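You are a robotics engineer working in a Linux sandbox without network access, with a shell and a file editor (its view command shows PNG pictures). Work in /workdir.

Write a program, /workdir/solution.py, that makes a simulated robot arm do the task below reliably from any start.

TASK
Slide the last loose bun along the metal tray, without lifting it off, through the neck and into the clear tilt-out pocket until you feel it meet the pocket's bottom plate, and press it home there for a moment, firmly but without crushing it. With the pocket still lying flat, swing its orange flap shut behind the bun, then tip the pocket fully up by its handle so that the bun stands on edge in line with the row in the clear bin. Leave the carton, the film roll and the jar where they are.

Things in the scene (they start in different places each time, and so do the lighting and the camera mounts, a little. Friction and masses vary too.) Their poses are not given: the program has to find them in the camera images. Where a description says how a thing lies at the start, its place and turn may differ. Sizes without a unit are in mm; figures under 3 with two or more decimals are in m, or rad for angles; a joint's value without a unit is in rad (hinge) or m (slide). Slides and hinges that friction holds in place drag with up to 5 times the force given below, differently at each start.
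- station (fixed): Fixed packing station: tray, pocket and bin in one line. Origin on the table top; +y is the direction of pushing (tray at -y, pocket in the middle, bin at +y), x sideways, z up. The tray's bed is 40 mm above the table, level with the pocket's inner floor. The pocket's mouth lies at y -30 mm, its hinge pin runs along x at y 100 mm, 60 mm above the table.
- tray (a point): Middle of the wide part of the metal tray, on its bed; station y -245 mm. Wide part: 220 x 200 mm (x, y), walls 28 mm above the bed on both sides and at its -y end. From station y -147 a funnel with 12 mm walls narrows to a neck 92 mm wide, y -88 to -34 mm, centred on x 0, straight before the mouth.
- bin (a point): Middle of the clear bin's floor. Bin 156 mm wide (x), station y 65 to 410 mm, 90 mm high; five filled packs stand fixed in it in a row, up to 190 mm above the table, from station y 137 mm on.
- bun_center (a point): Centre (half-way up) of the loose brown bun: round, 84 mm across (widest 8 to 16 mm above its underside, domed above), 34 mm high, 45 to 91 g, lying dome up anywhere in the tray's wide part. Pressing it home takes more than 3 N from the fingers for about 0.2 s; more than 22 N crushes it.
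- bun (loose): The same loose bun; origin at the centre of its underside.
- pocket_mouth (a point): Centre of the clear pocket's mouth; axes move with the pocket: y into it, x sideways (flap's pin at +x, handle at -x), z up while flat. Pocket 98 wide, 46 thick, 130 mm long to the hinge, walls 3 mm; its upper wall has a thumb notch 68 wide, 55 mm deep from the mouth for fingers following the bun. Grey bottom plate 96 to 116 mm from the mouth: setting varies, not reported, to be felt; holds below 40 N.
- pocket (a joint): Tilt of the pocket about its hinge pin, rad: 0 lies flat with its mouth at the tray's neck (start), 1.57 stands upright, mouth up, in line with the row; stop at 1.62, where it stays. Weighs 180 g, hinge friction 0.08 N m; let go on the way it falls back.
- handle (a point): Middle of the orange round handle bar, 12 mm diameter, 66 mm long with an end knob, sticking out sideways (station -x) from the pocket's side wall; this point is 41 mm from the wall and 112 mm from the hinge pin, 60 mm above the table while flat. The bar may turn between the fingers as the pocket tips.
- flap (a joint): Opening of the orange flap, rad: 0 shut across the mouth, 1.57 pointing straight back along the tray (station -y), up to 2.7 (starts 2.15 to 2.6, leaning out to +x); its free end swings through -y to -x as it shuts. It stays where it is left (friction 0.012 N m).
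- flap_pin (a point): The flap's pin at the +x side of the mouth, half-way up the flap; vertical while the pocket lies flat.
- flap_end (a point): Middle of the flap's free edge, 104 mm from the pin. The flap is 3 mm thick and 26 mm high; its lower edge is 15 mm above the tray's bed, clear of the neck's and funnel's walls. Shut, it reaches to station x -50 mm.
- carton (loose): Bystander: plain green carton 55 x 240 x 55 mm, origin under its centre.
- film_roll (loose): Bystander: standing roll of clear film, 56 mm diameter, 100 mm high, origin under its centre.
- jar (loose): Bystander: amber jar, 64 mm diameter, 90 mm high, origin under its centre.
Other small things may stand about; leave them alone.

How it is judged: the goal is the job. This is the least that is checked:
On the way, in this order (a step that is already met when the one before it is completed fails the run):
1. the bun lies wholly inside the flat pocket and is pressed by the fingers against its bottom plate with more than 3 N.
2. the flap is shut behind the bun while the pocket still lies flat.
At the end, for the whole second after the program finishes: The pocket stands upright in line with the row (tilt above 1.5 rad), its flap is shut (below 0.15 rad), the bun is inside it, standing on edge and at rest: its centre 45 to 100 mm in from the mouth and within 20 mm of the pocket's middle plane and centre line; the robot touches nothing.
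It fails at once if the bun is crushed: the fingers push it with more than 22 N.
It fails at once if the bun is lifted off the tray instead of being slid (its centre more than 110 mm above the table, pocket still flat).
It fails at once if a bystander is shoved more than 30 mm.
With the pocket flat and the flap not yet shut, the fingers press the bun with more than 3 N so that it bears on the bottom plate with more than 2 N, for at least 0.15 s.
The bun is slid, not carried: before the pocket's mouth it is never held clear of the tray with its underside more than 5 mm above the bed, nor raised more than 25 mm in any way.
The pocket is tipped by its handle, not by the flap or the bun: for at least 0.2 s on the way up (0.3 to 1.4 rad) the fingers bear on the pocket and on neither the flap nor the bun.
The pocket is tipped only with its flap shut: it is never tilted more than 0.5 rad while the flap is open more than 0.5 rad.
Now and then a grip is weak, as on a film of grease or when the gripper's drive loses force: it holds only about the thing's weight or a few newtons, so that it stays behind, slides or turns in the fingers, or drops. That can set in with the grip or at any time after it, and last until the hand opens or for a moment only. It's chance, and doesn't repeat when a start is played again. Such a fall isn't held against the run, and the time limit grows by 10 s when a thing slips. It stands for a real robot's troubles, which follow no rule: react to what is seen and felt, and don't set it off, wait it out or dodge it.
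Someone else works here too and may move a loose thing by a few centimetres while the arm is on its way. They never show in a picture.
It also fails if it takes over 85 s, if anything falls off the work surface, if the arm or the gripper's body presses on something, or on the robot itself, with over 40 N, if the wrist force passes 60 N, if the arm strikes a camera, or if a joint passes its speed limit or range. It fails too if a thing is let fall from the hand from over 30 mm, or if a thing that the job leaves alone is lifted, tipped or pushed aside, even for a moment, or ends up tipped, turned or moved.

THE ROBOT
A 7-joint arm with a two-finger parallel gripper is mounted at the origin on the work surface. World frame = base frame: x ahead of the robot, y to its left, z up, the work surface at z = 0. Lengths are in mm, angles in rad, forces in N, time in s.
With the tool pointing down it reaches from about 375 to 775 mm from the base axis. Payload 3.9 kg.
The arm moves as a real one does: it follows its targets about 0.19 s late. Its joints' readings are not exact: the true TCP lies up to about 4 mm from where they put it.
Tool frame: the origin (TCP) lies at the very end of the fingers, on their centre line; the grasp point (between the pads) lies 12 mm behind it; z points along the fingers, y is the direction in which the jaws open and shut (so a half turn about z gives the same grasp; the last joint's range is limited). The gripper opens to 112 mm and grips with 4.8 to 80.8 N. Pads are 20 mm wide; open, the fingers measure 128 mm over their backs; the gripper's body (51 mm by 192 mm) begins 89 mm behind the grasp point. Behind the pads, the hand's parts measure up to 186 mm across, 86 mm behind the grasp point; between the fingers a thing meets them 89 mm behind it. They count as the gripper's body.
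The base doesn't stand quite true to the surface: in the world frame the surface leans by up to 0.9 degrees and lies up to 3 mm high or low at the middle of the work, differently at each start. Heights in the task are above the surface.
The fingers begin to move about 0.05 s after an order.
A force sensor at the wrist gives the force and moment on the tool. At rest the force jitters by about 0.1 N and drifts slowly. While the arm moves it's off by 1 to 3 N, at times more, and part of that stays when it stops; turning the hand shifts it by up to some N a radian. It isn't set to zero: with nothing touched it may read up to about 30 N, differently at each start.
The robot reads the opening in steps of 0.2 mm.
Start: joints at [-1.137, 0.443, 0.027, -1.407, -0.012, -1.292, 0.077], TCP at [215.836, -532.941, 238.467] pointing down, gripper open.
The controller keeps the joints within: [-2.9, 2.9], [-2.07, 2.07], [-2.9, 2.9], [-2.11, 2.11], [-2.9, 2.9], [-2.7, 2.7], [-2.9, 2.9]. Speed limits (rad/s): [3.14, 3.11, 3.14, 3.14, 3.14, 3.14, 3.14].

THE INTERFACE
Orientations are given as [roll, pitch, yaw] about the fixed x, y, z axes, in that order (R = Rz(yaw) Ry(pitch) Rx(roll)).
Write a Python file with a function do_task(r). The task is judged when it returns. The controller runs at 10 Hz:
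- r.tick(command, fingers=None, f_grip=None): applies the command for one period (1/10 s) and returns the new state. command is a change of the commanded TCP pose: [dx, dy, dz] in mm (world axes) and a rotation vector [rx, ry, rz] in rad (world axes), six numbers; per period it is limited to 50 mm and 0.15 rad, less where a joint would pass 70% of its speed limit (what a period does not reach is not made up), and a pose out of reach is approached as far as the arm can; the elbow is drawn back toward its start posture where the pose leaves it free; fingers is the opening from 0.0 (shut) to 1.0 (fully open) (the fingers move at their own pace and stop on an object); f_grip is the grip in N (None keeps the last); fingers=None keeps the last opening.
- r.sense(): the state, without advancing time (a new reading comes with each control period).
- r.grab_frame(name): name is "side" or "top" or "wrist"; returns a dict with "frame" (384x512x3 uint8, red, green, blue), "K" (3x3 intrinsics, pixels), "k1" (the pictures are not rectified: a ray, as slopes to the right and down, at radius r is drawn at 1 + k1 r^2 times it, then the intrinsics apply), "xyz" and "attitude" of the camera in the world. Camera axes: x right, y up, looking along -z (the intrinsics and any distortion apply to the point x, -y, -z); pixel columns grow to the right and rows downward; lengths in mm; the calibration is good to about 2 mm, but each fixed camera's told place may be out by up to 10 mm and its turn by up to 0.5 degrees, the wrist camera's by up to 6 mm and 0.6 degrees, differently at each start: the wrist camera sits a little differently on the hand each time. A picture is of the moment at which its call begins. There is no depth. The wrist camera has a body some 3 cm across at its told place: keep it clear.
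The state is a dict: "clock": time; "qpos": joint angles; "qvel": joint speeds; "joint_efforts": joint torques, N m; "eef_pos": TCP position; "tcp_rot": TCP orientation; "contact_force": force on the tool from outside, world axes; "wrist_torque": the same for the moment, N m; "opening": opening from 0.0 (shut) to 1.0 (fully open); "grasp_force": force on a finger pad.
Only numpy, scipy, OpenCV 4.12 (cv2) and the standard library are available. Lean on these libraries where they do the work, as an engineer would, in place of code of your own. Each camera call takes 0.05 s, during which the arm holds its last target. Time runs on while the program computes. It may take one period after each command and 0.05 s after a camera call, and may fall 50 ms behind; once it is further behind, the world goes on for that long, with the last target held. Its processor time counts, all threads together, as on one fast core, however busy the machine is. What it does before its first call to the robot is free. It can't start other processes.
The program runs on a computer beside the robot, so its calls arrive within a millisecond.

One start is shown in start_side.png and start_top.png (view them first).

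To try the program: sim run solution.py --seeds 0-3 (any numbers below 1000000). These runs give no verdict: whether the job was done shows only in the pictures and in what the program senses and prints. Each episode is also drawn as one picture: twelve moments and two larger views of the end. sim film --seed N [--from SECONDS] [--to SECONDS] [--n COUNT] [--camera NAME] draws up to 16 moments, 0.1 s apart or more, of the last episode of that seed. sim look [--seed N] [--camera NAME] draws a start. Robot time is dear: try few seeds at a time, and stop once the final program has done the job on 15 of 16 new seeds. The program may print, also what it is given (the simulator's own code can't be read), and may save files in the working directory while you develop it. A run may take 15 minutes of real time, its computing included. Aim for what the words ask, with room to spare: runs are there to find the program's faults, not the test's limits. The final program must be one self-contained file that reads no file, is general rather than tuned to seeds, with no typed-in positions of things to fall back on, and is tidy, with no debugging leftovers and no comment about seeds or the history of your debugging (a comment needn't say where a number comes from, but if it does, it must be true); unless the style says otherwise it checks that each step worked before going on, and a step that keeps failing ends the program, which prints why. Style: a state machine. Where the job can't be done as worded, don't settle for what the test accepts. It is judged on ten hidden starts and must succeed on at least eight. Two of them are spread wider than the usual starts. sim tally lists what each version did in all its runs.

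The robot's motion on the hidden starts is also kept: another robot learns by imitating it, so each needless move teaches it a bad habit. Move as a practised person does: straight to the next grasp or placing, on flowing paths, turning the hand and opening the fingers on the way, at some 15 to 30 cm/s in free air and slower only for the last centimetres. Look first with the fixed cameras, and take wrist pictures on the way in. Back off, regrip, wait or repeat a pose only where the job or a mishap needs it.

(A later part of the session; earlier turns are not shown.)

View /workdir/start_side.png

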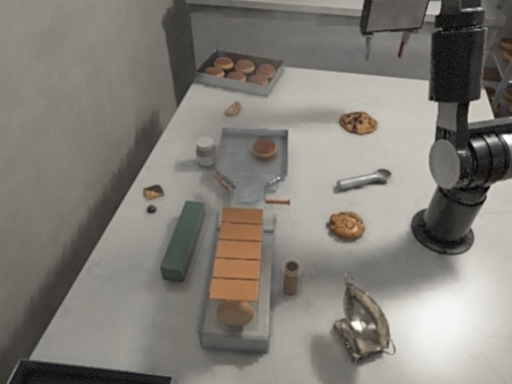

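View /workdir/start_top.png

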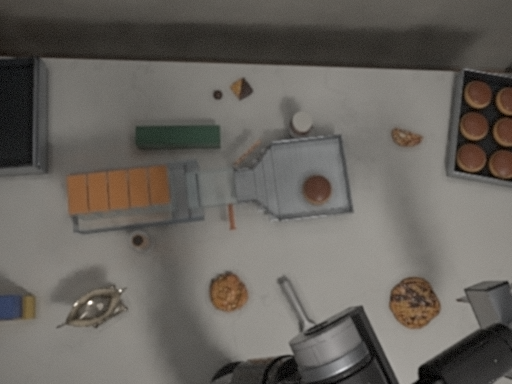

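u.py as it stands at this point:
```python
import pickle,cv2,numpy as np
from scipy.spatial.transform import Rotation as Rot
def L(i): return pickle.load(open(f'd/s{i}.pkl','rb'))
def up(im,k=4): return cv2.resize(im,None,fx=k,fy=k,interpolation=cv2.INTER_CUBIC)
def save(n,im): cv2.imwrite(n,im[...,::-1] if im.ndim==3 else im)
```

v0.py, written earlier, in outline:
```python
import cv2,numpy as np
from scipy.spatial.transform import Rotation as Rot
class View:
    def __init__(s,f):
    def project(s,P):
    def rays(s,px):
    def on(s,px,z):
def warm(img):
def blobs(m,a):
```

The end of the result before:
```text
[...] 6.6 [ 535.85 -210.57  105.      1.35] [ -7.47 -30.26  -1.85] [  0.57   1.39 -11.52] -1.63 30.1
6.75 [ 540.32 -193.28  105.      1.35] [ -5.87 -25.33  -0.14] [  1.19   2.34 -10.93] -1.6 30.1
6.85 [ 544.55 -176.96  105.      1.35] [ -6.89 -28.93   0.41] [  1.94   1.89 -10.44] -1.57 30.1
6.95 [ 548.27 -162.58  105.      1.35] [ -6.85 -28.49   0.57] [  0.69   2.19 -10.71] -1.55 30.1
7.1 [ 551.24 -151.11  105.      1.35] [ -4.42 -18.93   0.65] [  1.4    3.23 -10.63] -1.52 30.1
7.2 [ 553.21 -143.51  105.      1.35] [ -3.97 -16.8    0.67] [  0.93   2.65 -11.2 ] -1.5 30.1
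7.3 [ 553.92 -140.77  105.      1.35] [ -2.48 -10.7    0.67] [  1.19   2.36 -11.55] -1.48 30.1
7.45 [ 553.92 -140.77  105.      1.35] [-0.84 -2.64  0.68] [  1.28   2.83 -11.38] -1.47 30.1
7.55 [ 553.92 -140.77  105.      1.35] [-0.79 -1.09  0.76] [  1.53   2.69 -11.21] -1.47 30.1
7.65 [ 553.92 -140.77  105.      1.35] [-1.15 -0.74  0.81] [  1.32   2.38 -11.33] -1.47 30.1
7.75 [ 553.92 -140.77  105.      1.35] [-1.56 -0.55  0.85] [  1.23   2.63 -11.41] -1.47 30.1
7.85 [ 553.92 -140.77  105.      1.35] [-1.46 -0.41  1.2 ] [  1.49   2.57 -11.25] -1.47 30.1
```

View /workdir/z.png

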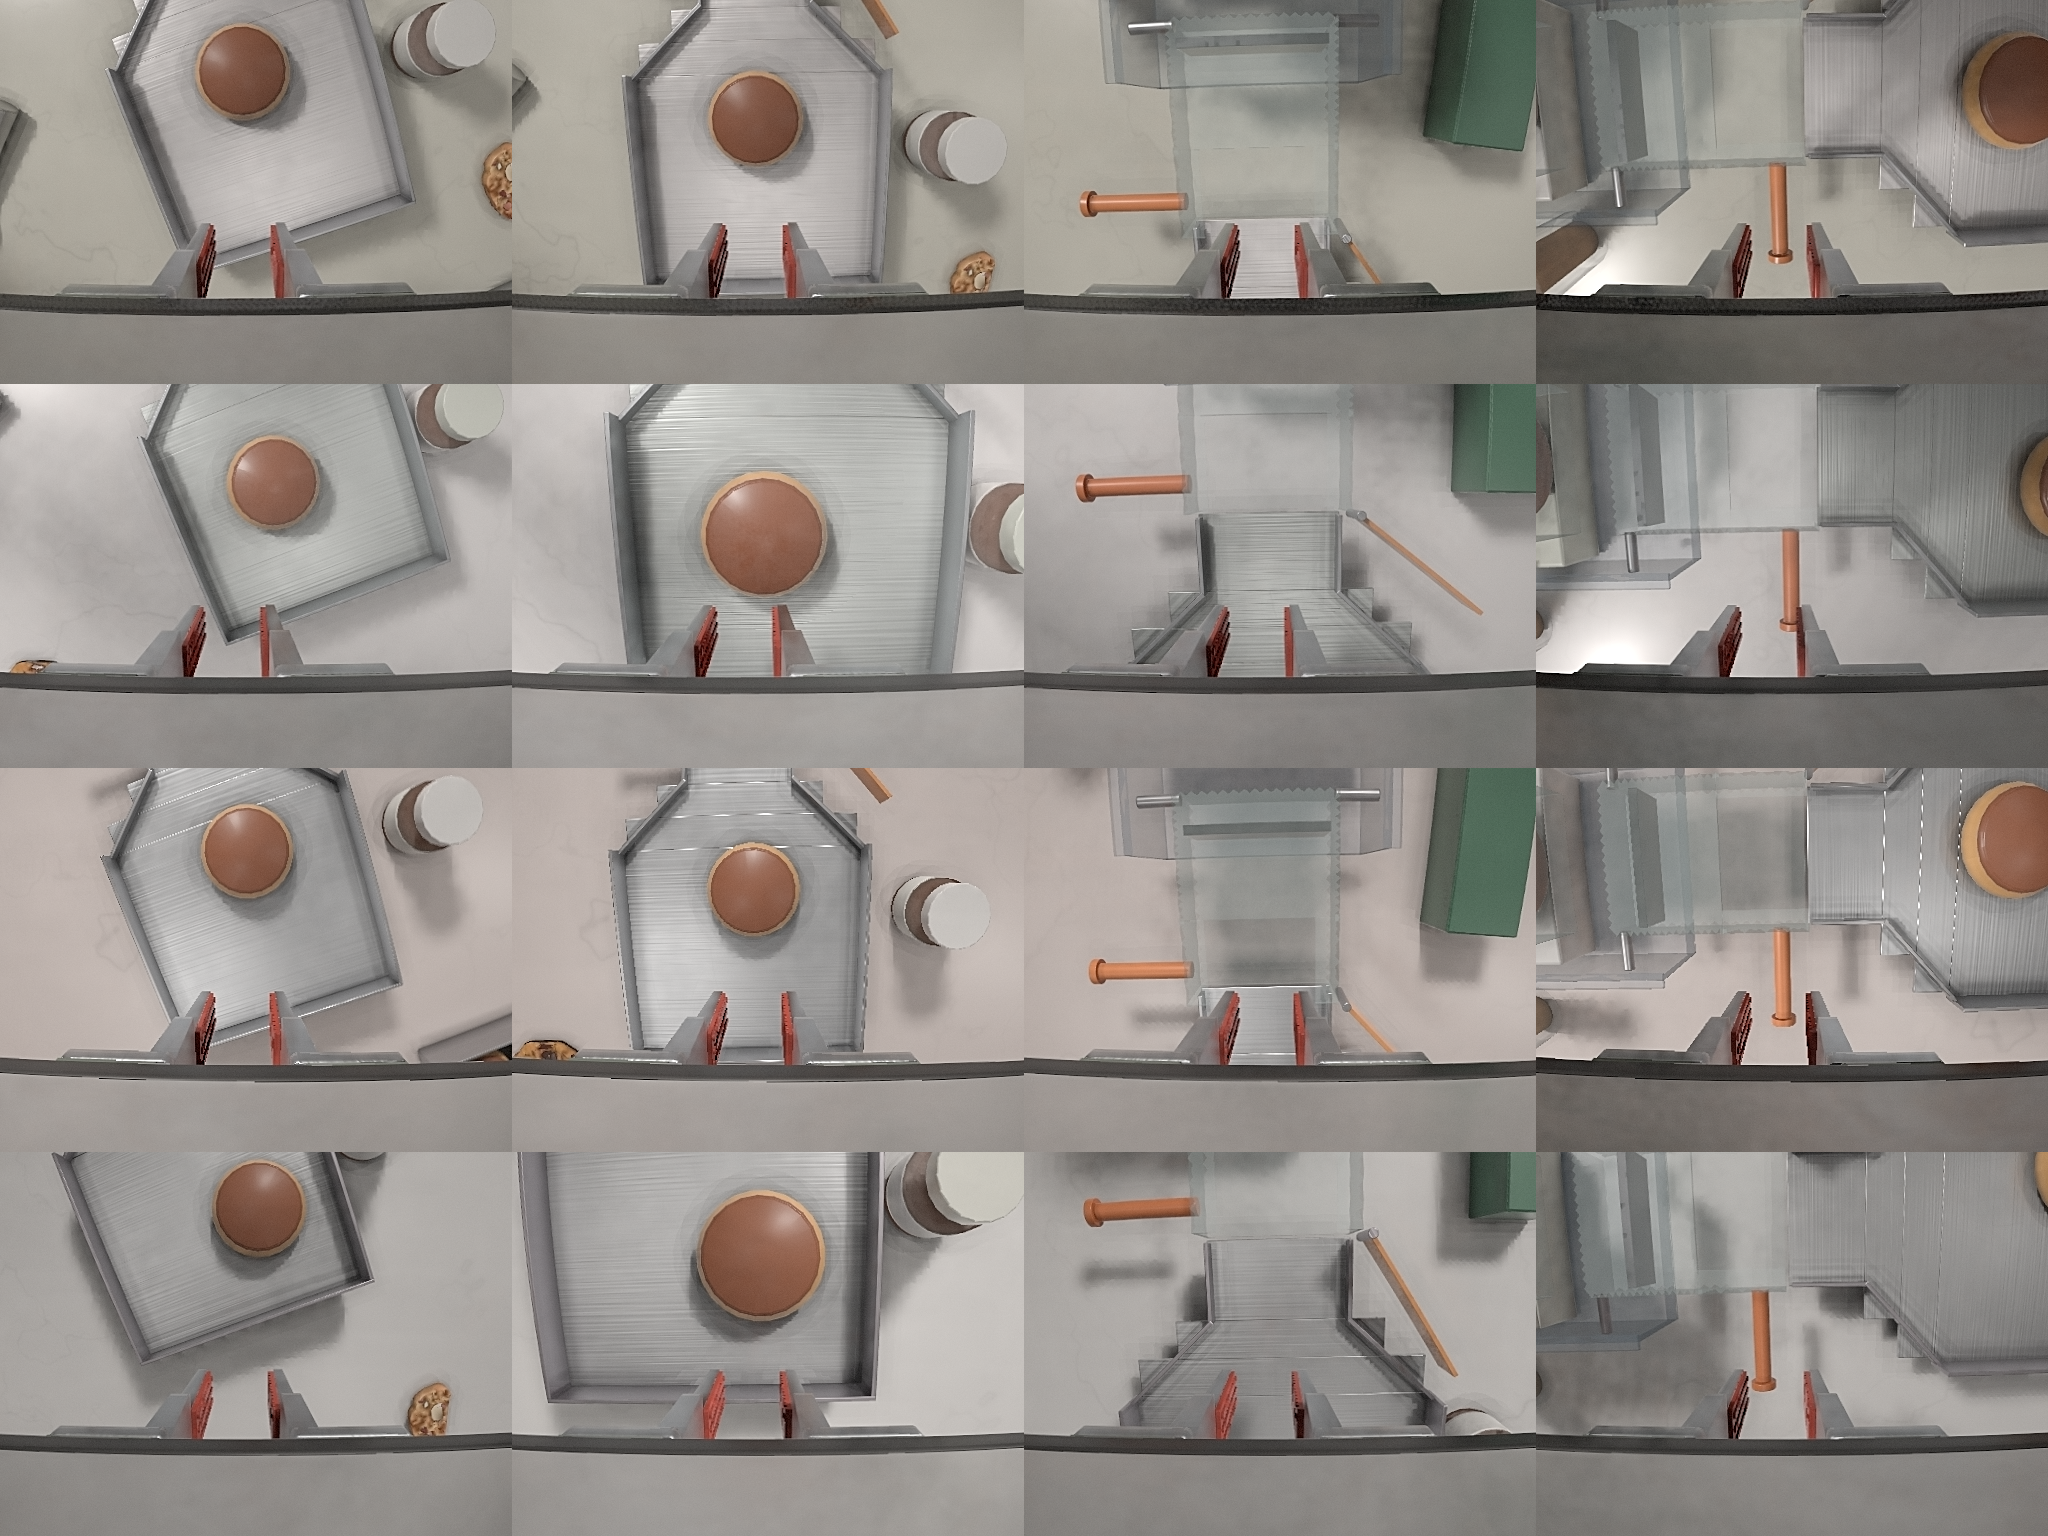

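```bash
cd /workdir; cat > pad.py <<'E'
from u import *;from v0 import *
np.set_printoptions(precision=2,suppress=True,linewidth=200)
def red(img):
    f=img.astype(np.float32);return cv2.GaussianBlur((f[...,0]+f[...,2]-2*f[...,1])/(f.sum(-1)+20),(0,0),0.8)
out=[];ims=[]
for i in range(40):
    d=L(i);v=View(d['wrist']);s=d['s'];R=Rot.from_euler('xyz',s['tcp_rot']).as_matrix()
    v.p=R.T@(v.p-s['eef_pos']);v.R=R.T@v.R
    rr=red(v.img); m=rr>0.045
    ims.append(np.hstack([np.vstack([v.img[205:295,a:a+90],cv2.applyColorMap(np.clip(rr[205:295,a:a+90]*900+40,0,255).astype(np.uint8),cv2.COLORMAP_TURBO)[...,::-1]]) for a in (70,325)]))
    row=[]
    for sg in (-1,1):
        c=v.project([0,sg*56,-20]);b=min(blobs(m,300),key=lambda b:np.linalg.norm(b.mean(0)-c))
        P=v.on(b,0);r=v.rays(b);Q=v.p+r*((sg*56-v.p[1])/r[:,1:2])
        row+=[np.sort(sg*P[:,1])[5],np.sort(P[:,0])[-2],np.sort(Q[:,0])[8],np.sort(Q[:,0])[-8],np.sort(Q[:,2])[5]]
    out.append(row);print(i,np.array(row))
print(np.mean(out,0),np.std(out,0))
save('z.png',np.vstack([np.hstack(ims[k*10:k*10+10]) for k in range(4)]))
E
python3 pad.py; python3 - <<'E'
from u import *;from v0 import *
G=[f for f in L('e1')['F'] if 'still' in f];H=[f for f in L('e0')['F'] if 'still' in f]
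save('y.png',np.vstack([up(G[2]['frame'][:290],3.5),up(H[0]['frame'][:290],3.5)]))
E
```

View /workdir/z.png

View /workdir/y.png

```text
0 [ 55.88   4.34 -14.03   7.13 -58.06  57.38   4.96 -11.14  10.82 -69.48]
1 [ 60.92   5.45  -7.29  12.62 -70.82  51.98   5.56 -20.28   4.91 -55.44]
2 [ 55.12   5.47 -13.81   7.58 -57.96  56.01   4.36 -14.61  10.55 -69.8 ]
3 [ 57.4    7.78  -8.44  12.3  -62.82  55.88   7.83 -10.71  12.82 -68.9 ]
4 [ 55.23  10.66  -8.04  12.78 -56.11  54.82  11.25  -8.2   12.63 -53.13]
5 [ 54.44  14.1   -5.38  15.37 -54.81  56.32  13.53  -4.25  17.26 -65.31]
6 [ 56.25   6.63 -11.84   9.96 -63.02  58.29   6.67  -8.61  13.89 -70.03]
7 [ 58.83   7.23  -7.54  12.75 -65.79  54.41   7.87 -13.74  10.4  -61.18]
8 [ 58.52   7.18  -8.08  12.32 -63.98  54.03   6.68 -16.17   8.56 -57.23]
9 [ 54.89   7.77 -11.67   9.47 -56.13  58.52   8.35  -6.73  14.93 -70.17]
10 [ 60.02   5.46  -7.67  11.5  -65.62  50.61   6.7  -21.22   5.49 -54.07]
11 [ 53.51   5.5  -15.96   6.2  -53.17  57.22   4.38 -11.85  10.18 -65.55]
12 [ 58.77   9.5   -6.    14.73 -68.78  55.58   9.54 -10.46  15.31 -70.62]
13 [ 54.4    7.79 -11.77   9.06 -55.29  59.53   7.22  -6.35  15.11 -75.03]
14 [ 55.81   6.05 -12.6    8.99 -59.72  56.55   6.1  -11.98  12.67 -70.78]
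15 [ 64.62   7.17  -1.5   16.55 -72.17  50.64   7.86 -20.72   7.34 -56.54]
16 [ 58.55   4.31 -10.73  10.04 -66.92  55.95   3.8  -15.05   8.37 -65.93]
17 [ 58.65  11.19  -4.1   16.41 -65.59  55.57  10.65  -9.59  14.53 -67.68]
18 [ 56.99   4.33 -13.26   8.29 -64.59  57.43   3.22 -13.28   9.18 -67.62]
19 [ 59.7    8.33  -5.85  14.32 -70.55  52.23   7.26 -18.03   9.43 -61.26]
20 [ 57.52   7.8   -8.83  11.83 -61.05  56.13   7.28 -10.64  12.09 -64.77]
21 [ 56.48  10.09  -7.62  13.48 -61.75  56.18  10.11  -8.84  14.83 -66.75]
22 [ 55.02   7.21 -11.78   9.48 -56.89  55.6    7.82 -11.61  11.7  -66.31]
23 [ 57.51   5.49 -10.62  10.28 -63.54  57.41   4.96 -11.75  12.   -71.71]
24 [ 60.77  13.49   0.84  19.43 -66.57  50.07  14.66 -14.02  12.91 -52.89]
25 [ 60.87   5.44  -7.39  12.92 -67.72  51.23   6.7  -20.99   7.16 -58.09]
26 [ 58.74   3.74 -11.2    9.01 -65.27  54.24   2.68 -18.39   6.38 -61.68]
27 [ 51.94  10.1  -12.54   9.29 -50.08  58.82  10.08  -4.75  16.82 -71.89]
28 [ 58.02  12.91  -3.33  17.29 -64.49  52.1   12.94 -12.84  14.65 -61.82]
29 [ 57.1    4.29 -12.97   8.09 -62.04  56.37   4.94 -13.29  10.52 -69.3 ]
30 [ 56.18   6.62 -11.1    9.47 -59.89  54.53   6.68 -13.9   10.66 -64.4 ]
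31 [ 51.97  12.36 -10.84  11.56 -50.55  60.55  10.65  -1.73  18.33 -71.67]
32 [ 58.76   8.93  -6.57  13.75 -63.84  54.9    7.84 -12.87  12.39 -67.38]
33 [ 56.16  15.2   -2.9   17.87 -60.37  55.28  14.07  -5.82  18.61 -68.45]
34 [ 58.76   4.89  -9.63  10.82 -64.82  53.37   4.98 -18.98   8.97 -62.49]
35 [ 54.47   6.07 -14.23   7.64 -55.92  55.16   6.68 -12.65  10.09 -60.66]
36 [ 54.15  10.08  -9.85  10.82 -51.99  56.66  11.23  -6.67  15.8  -66.05]
37 [ 56.65   8.92  -7.61  12.08 -58.39  53.2    8.98 -14.39   9.49 -57.39]
38 [ 56.14   6.06 -12.62   9.19 -60.54  56.53   4.96 -13.3   13.27 -72.6 ]
39 [ 54.18  10.67  -9.49  12.01 -55.29  57.82  10.68  -5.2   19.35 -74.58]
[ 57.     7.91  -9.15  11.62 -61.32  55.38   7.82 -12.14  12.01 -65.17] [2.57 2.92 3.69 3.1  5.54 2.46 2.97 4.83 3.55 5.98]
```

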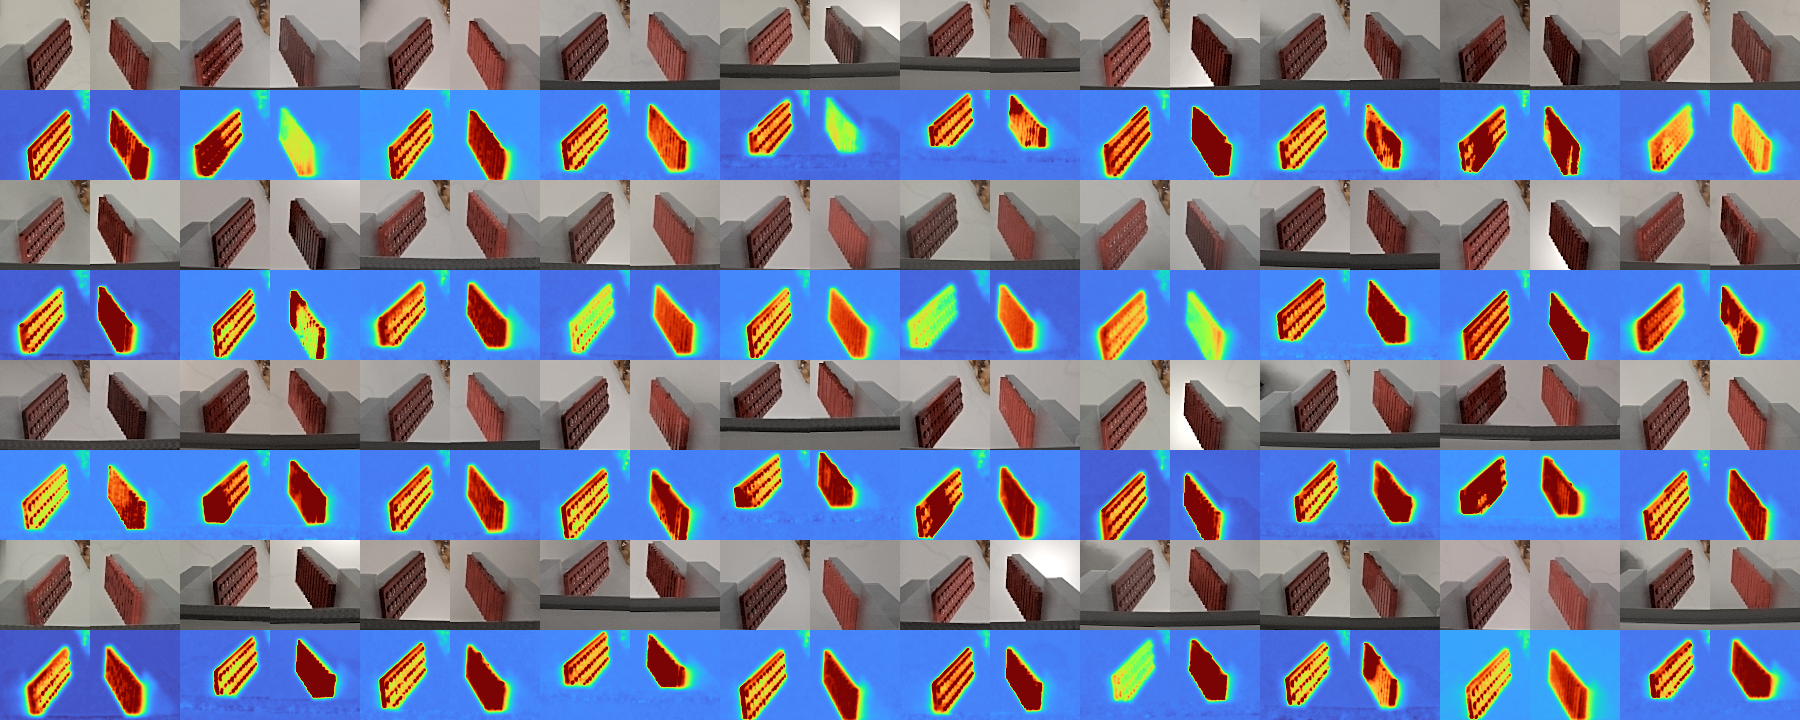

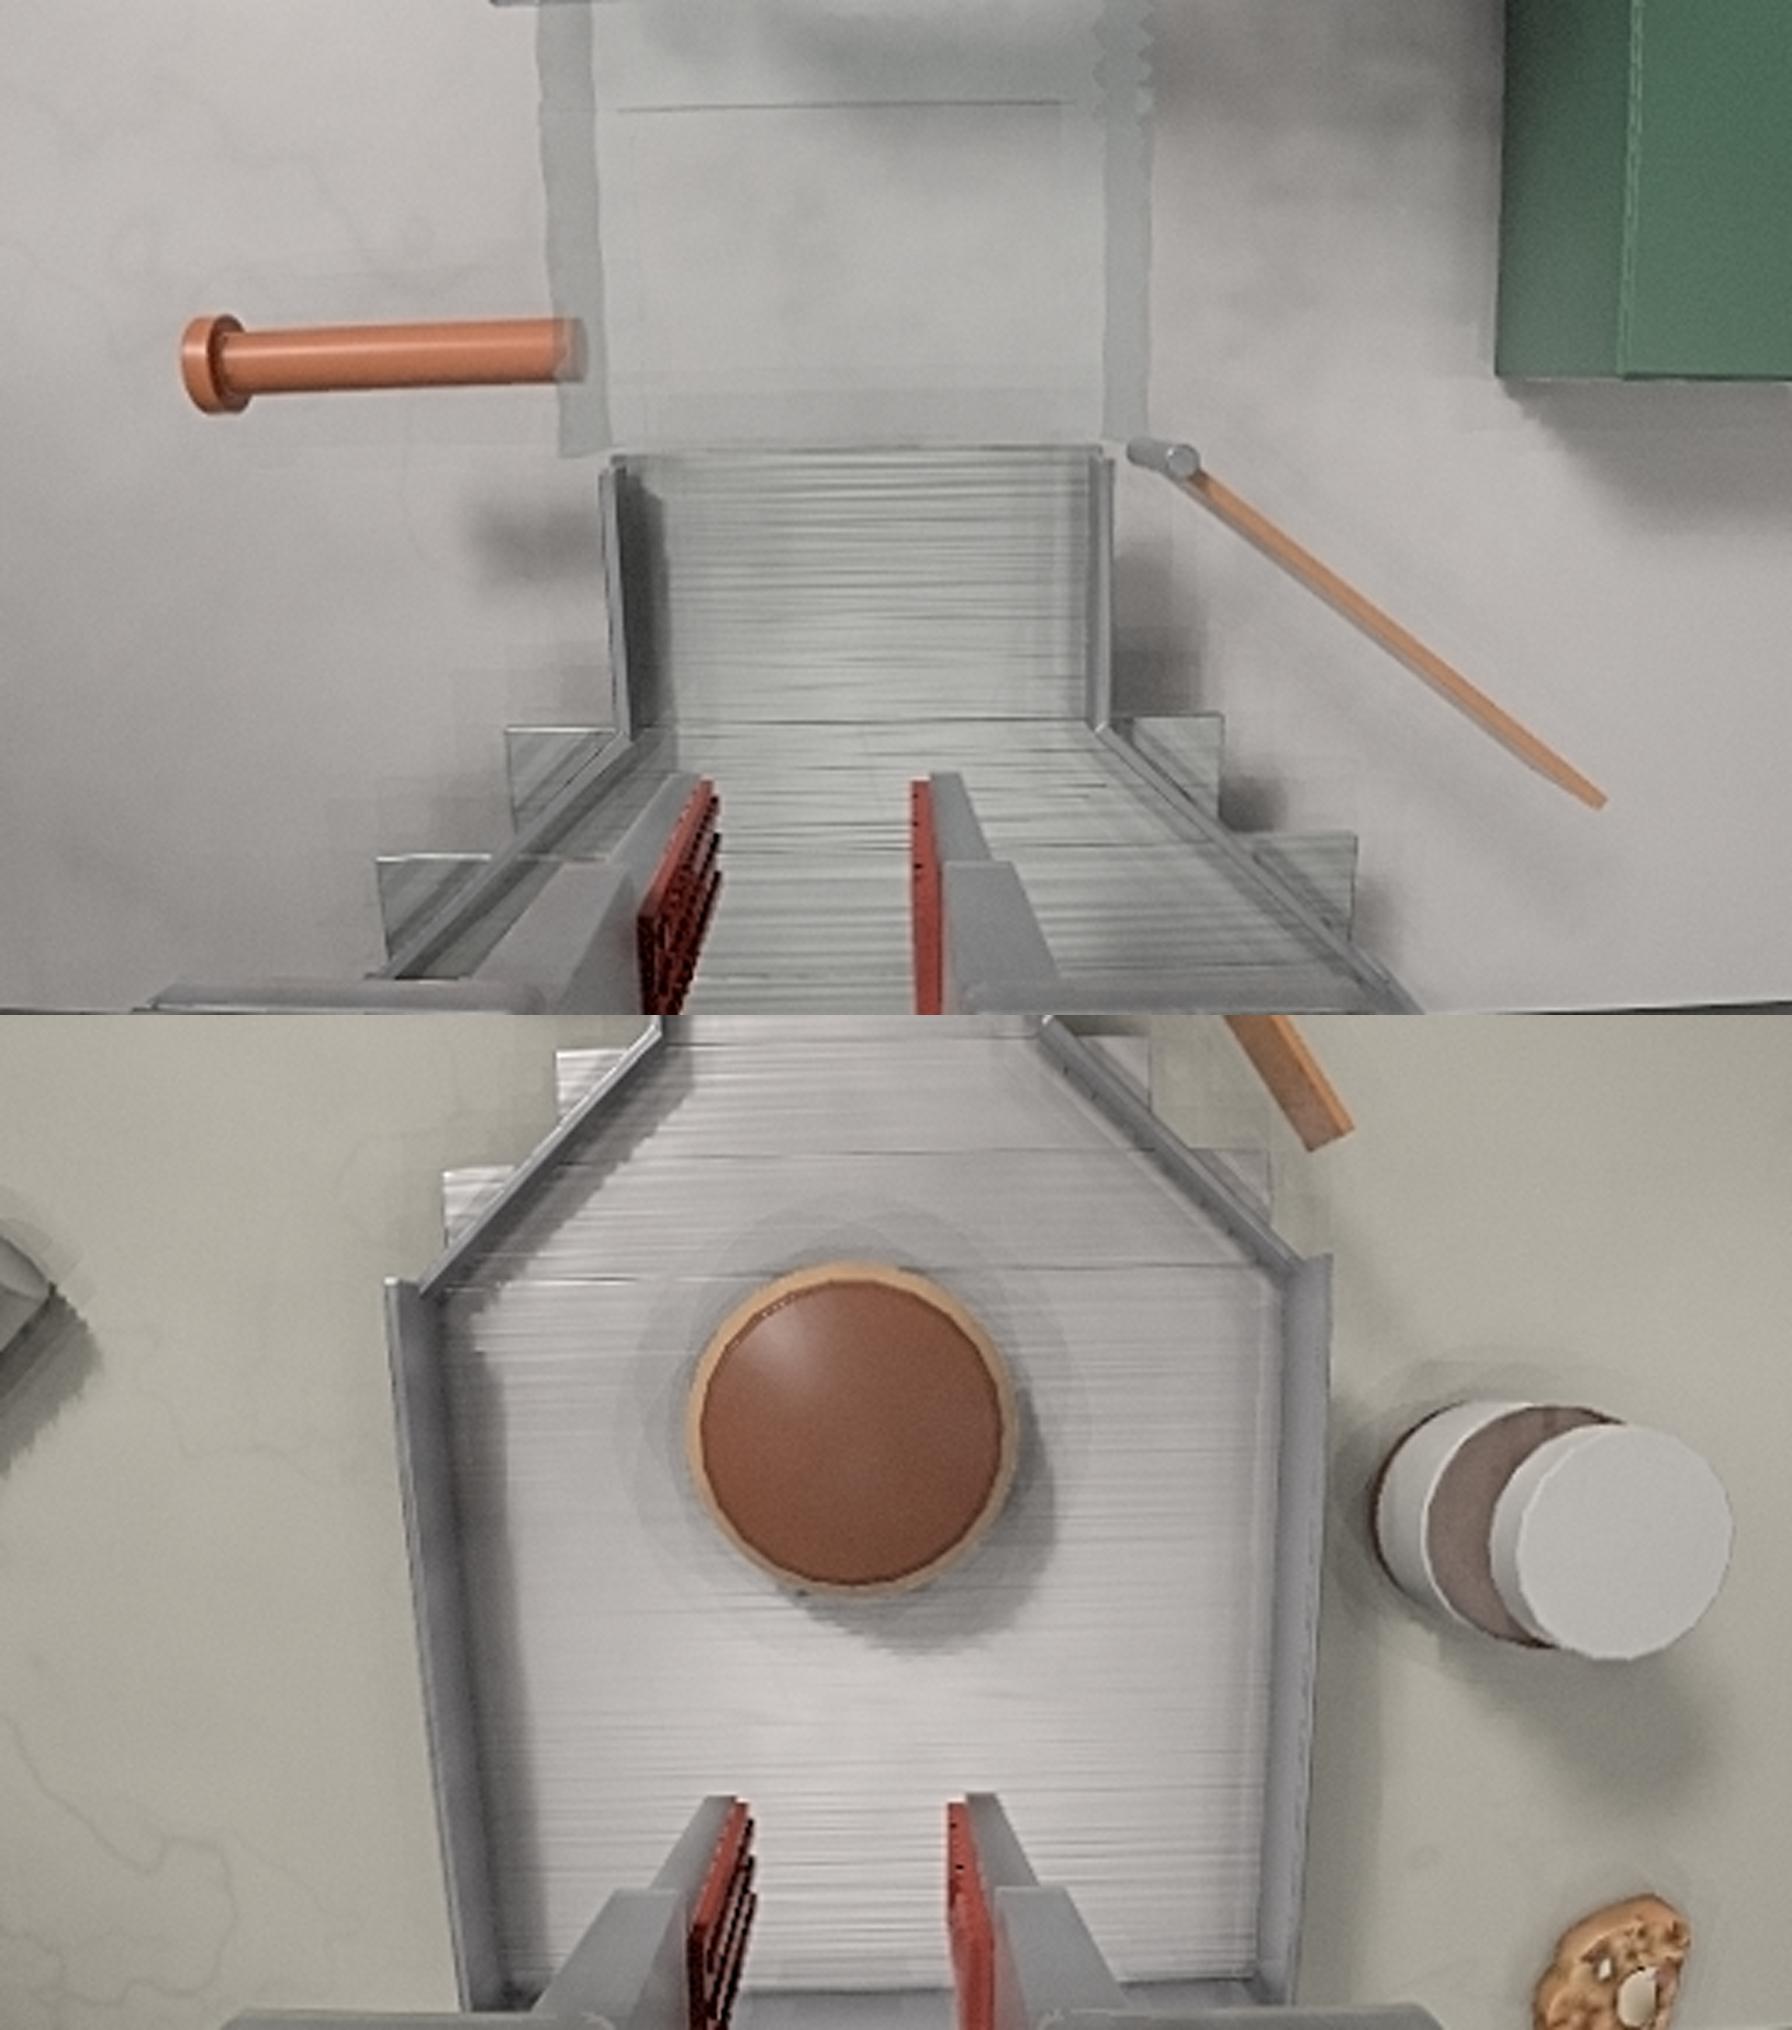

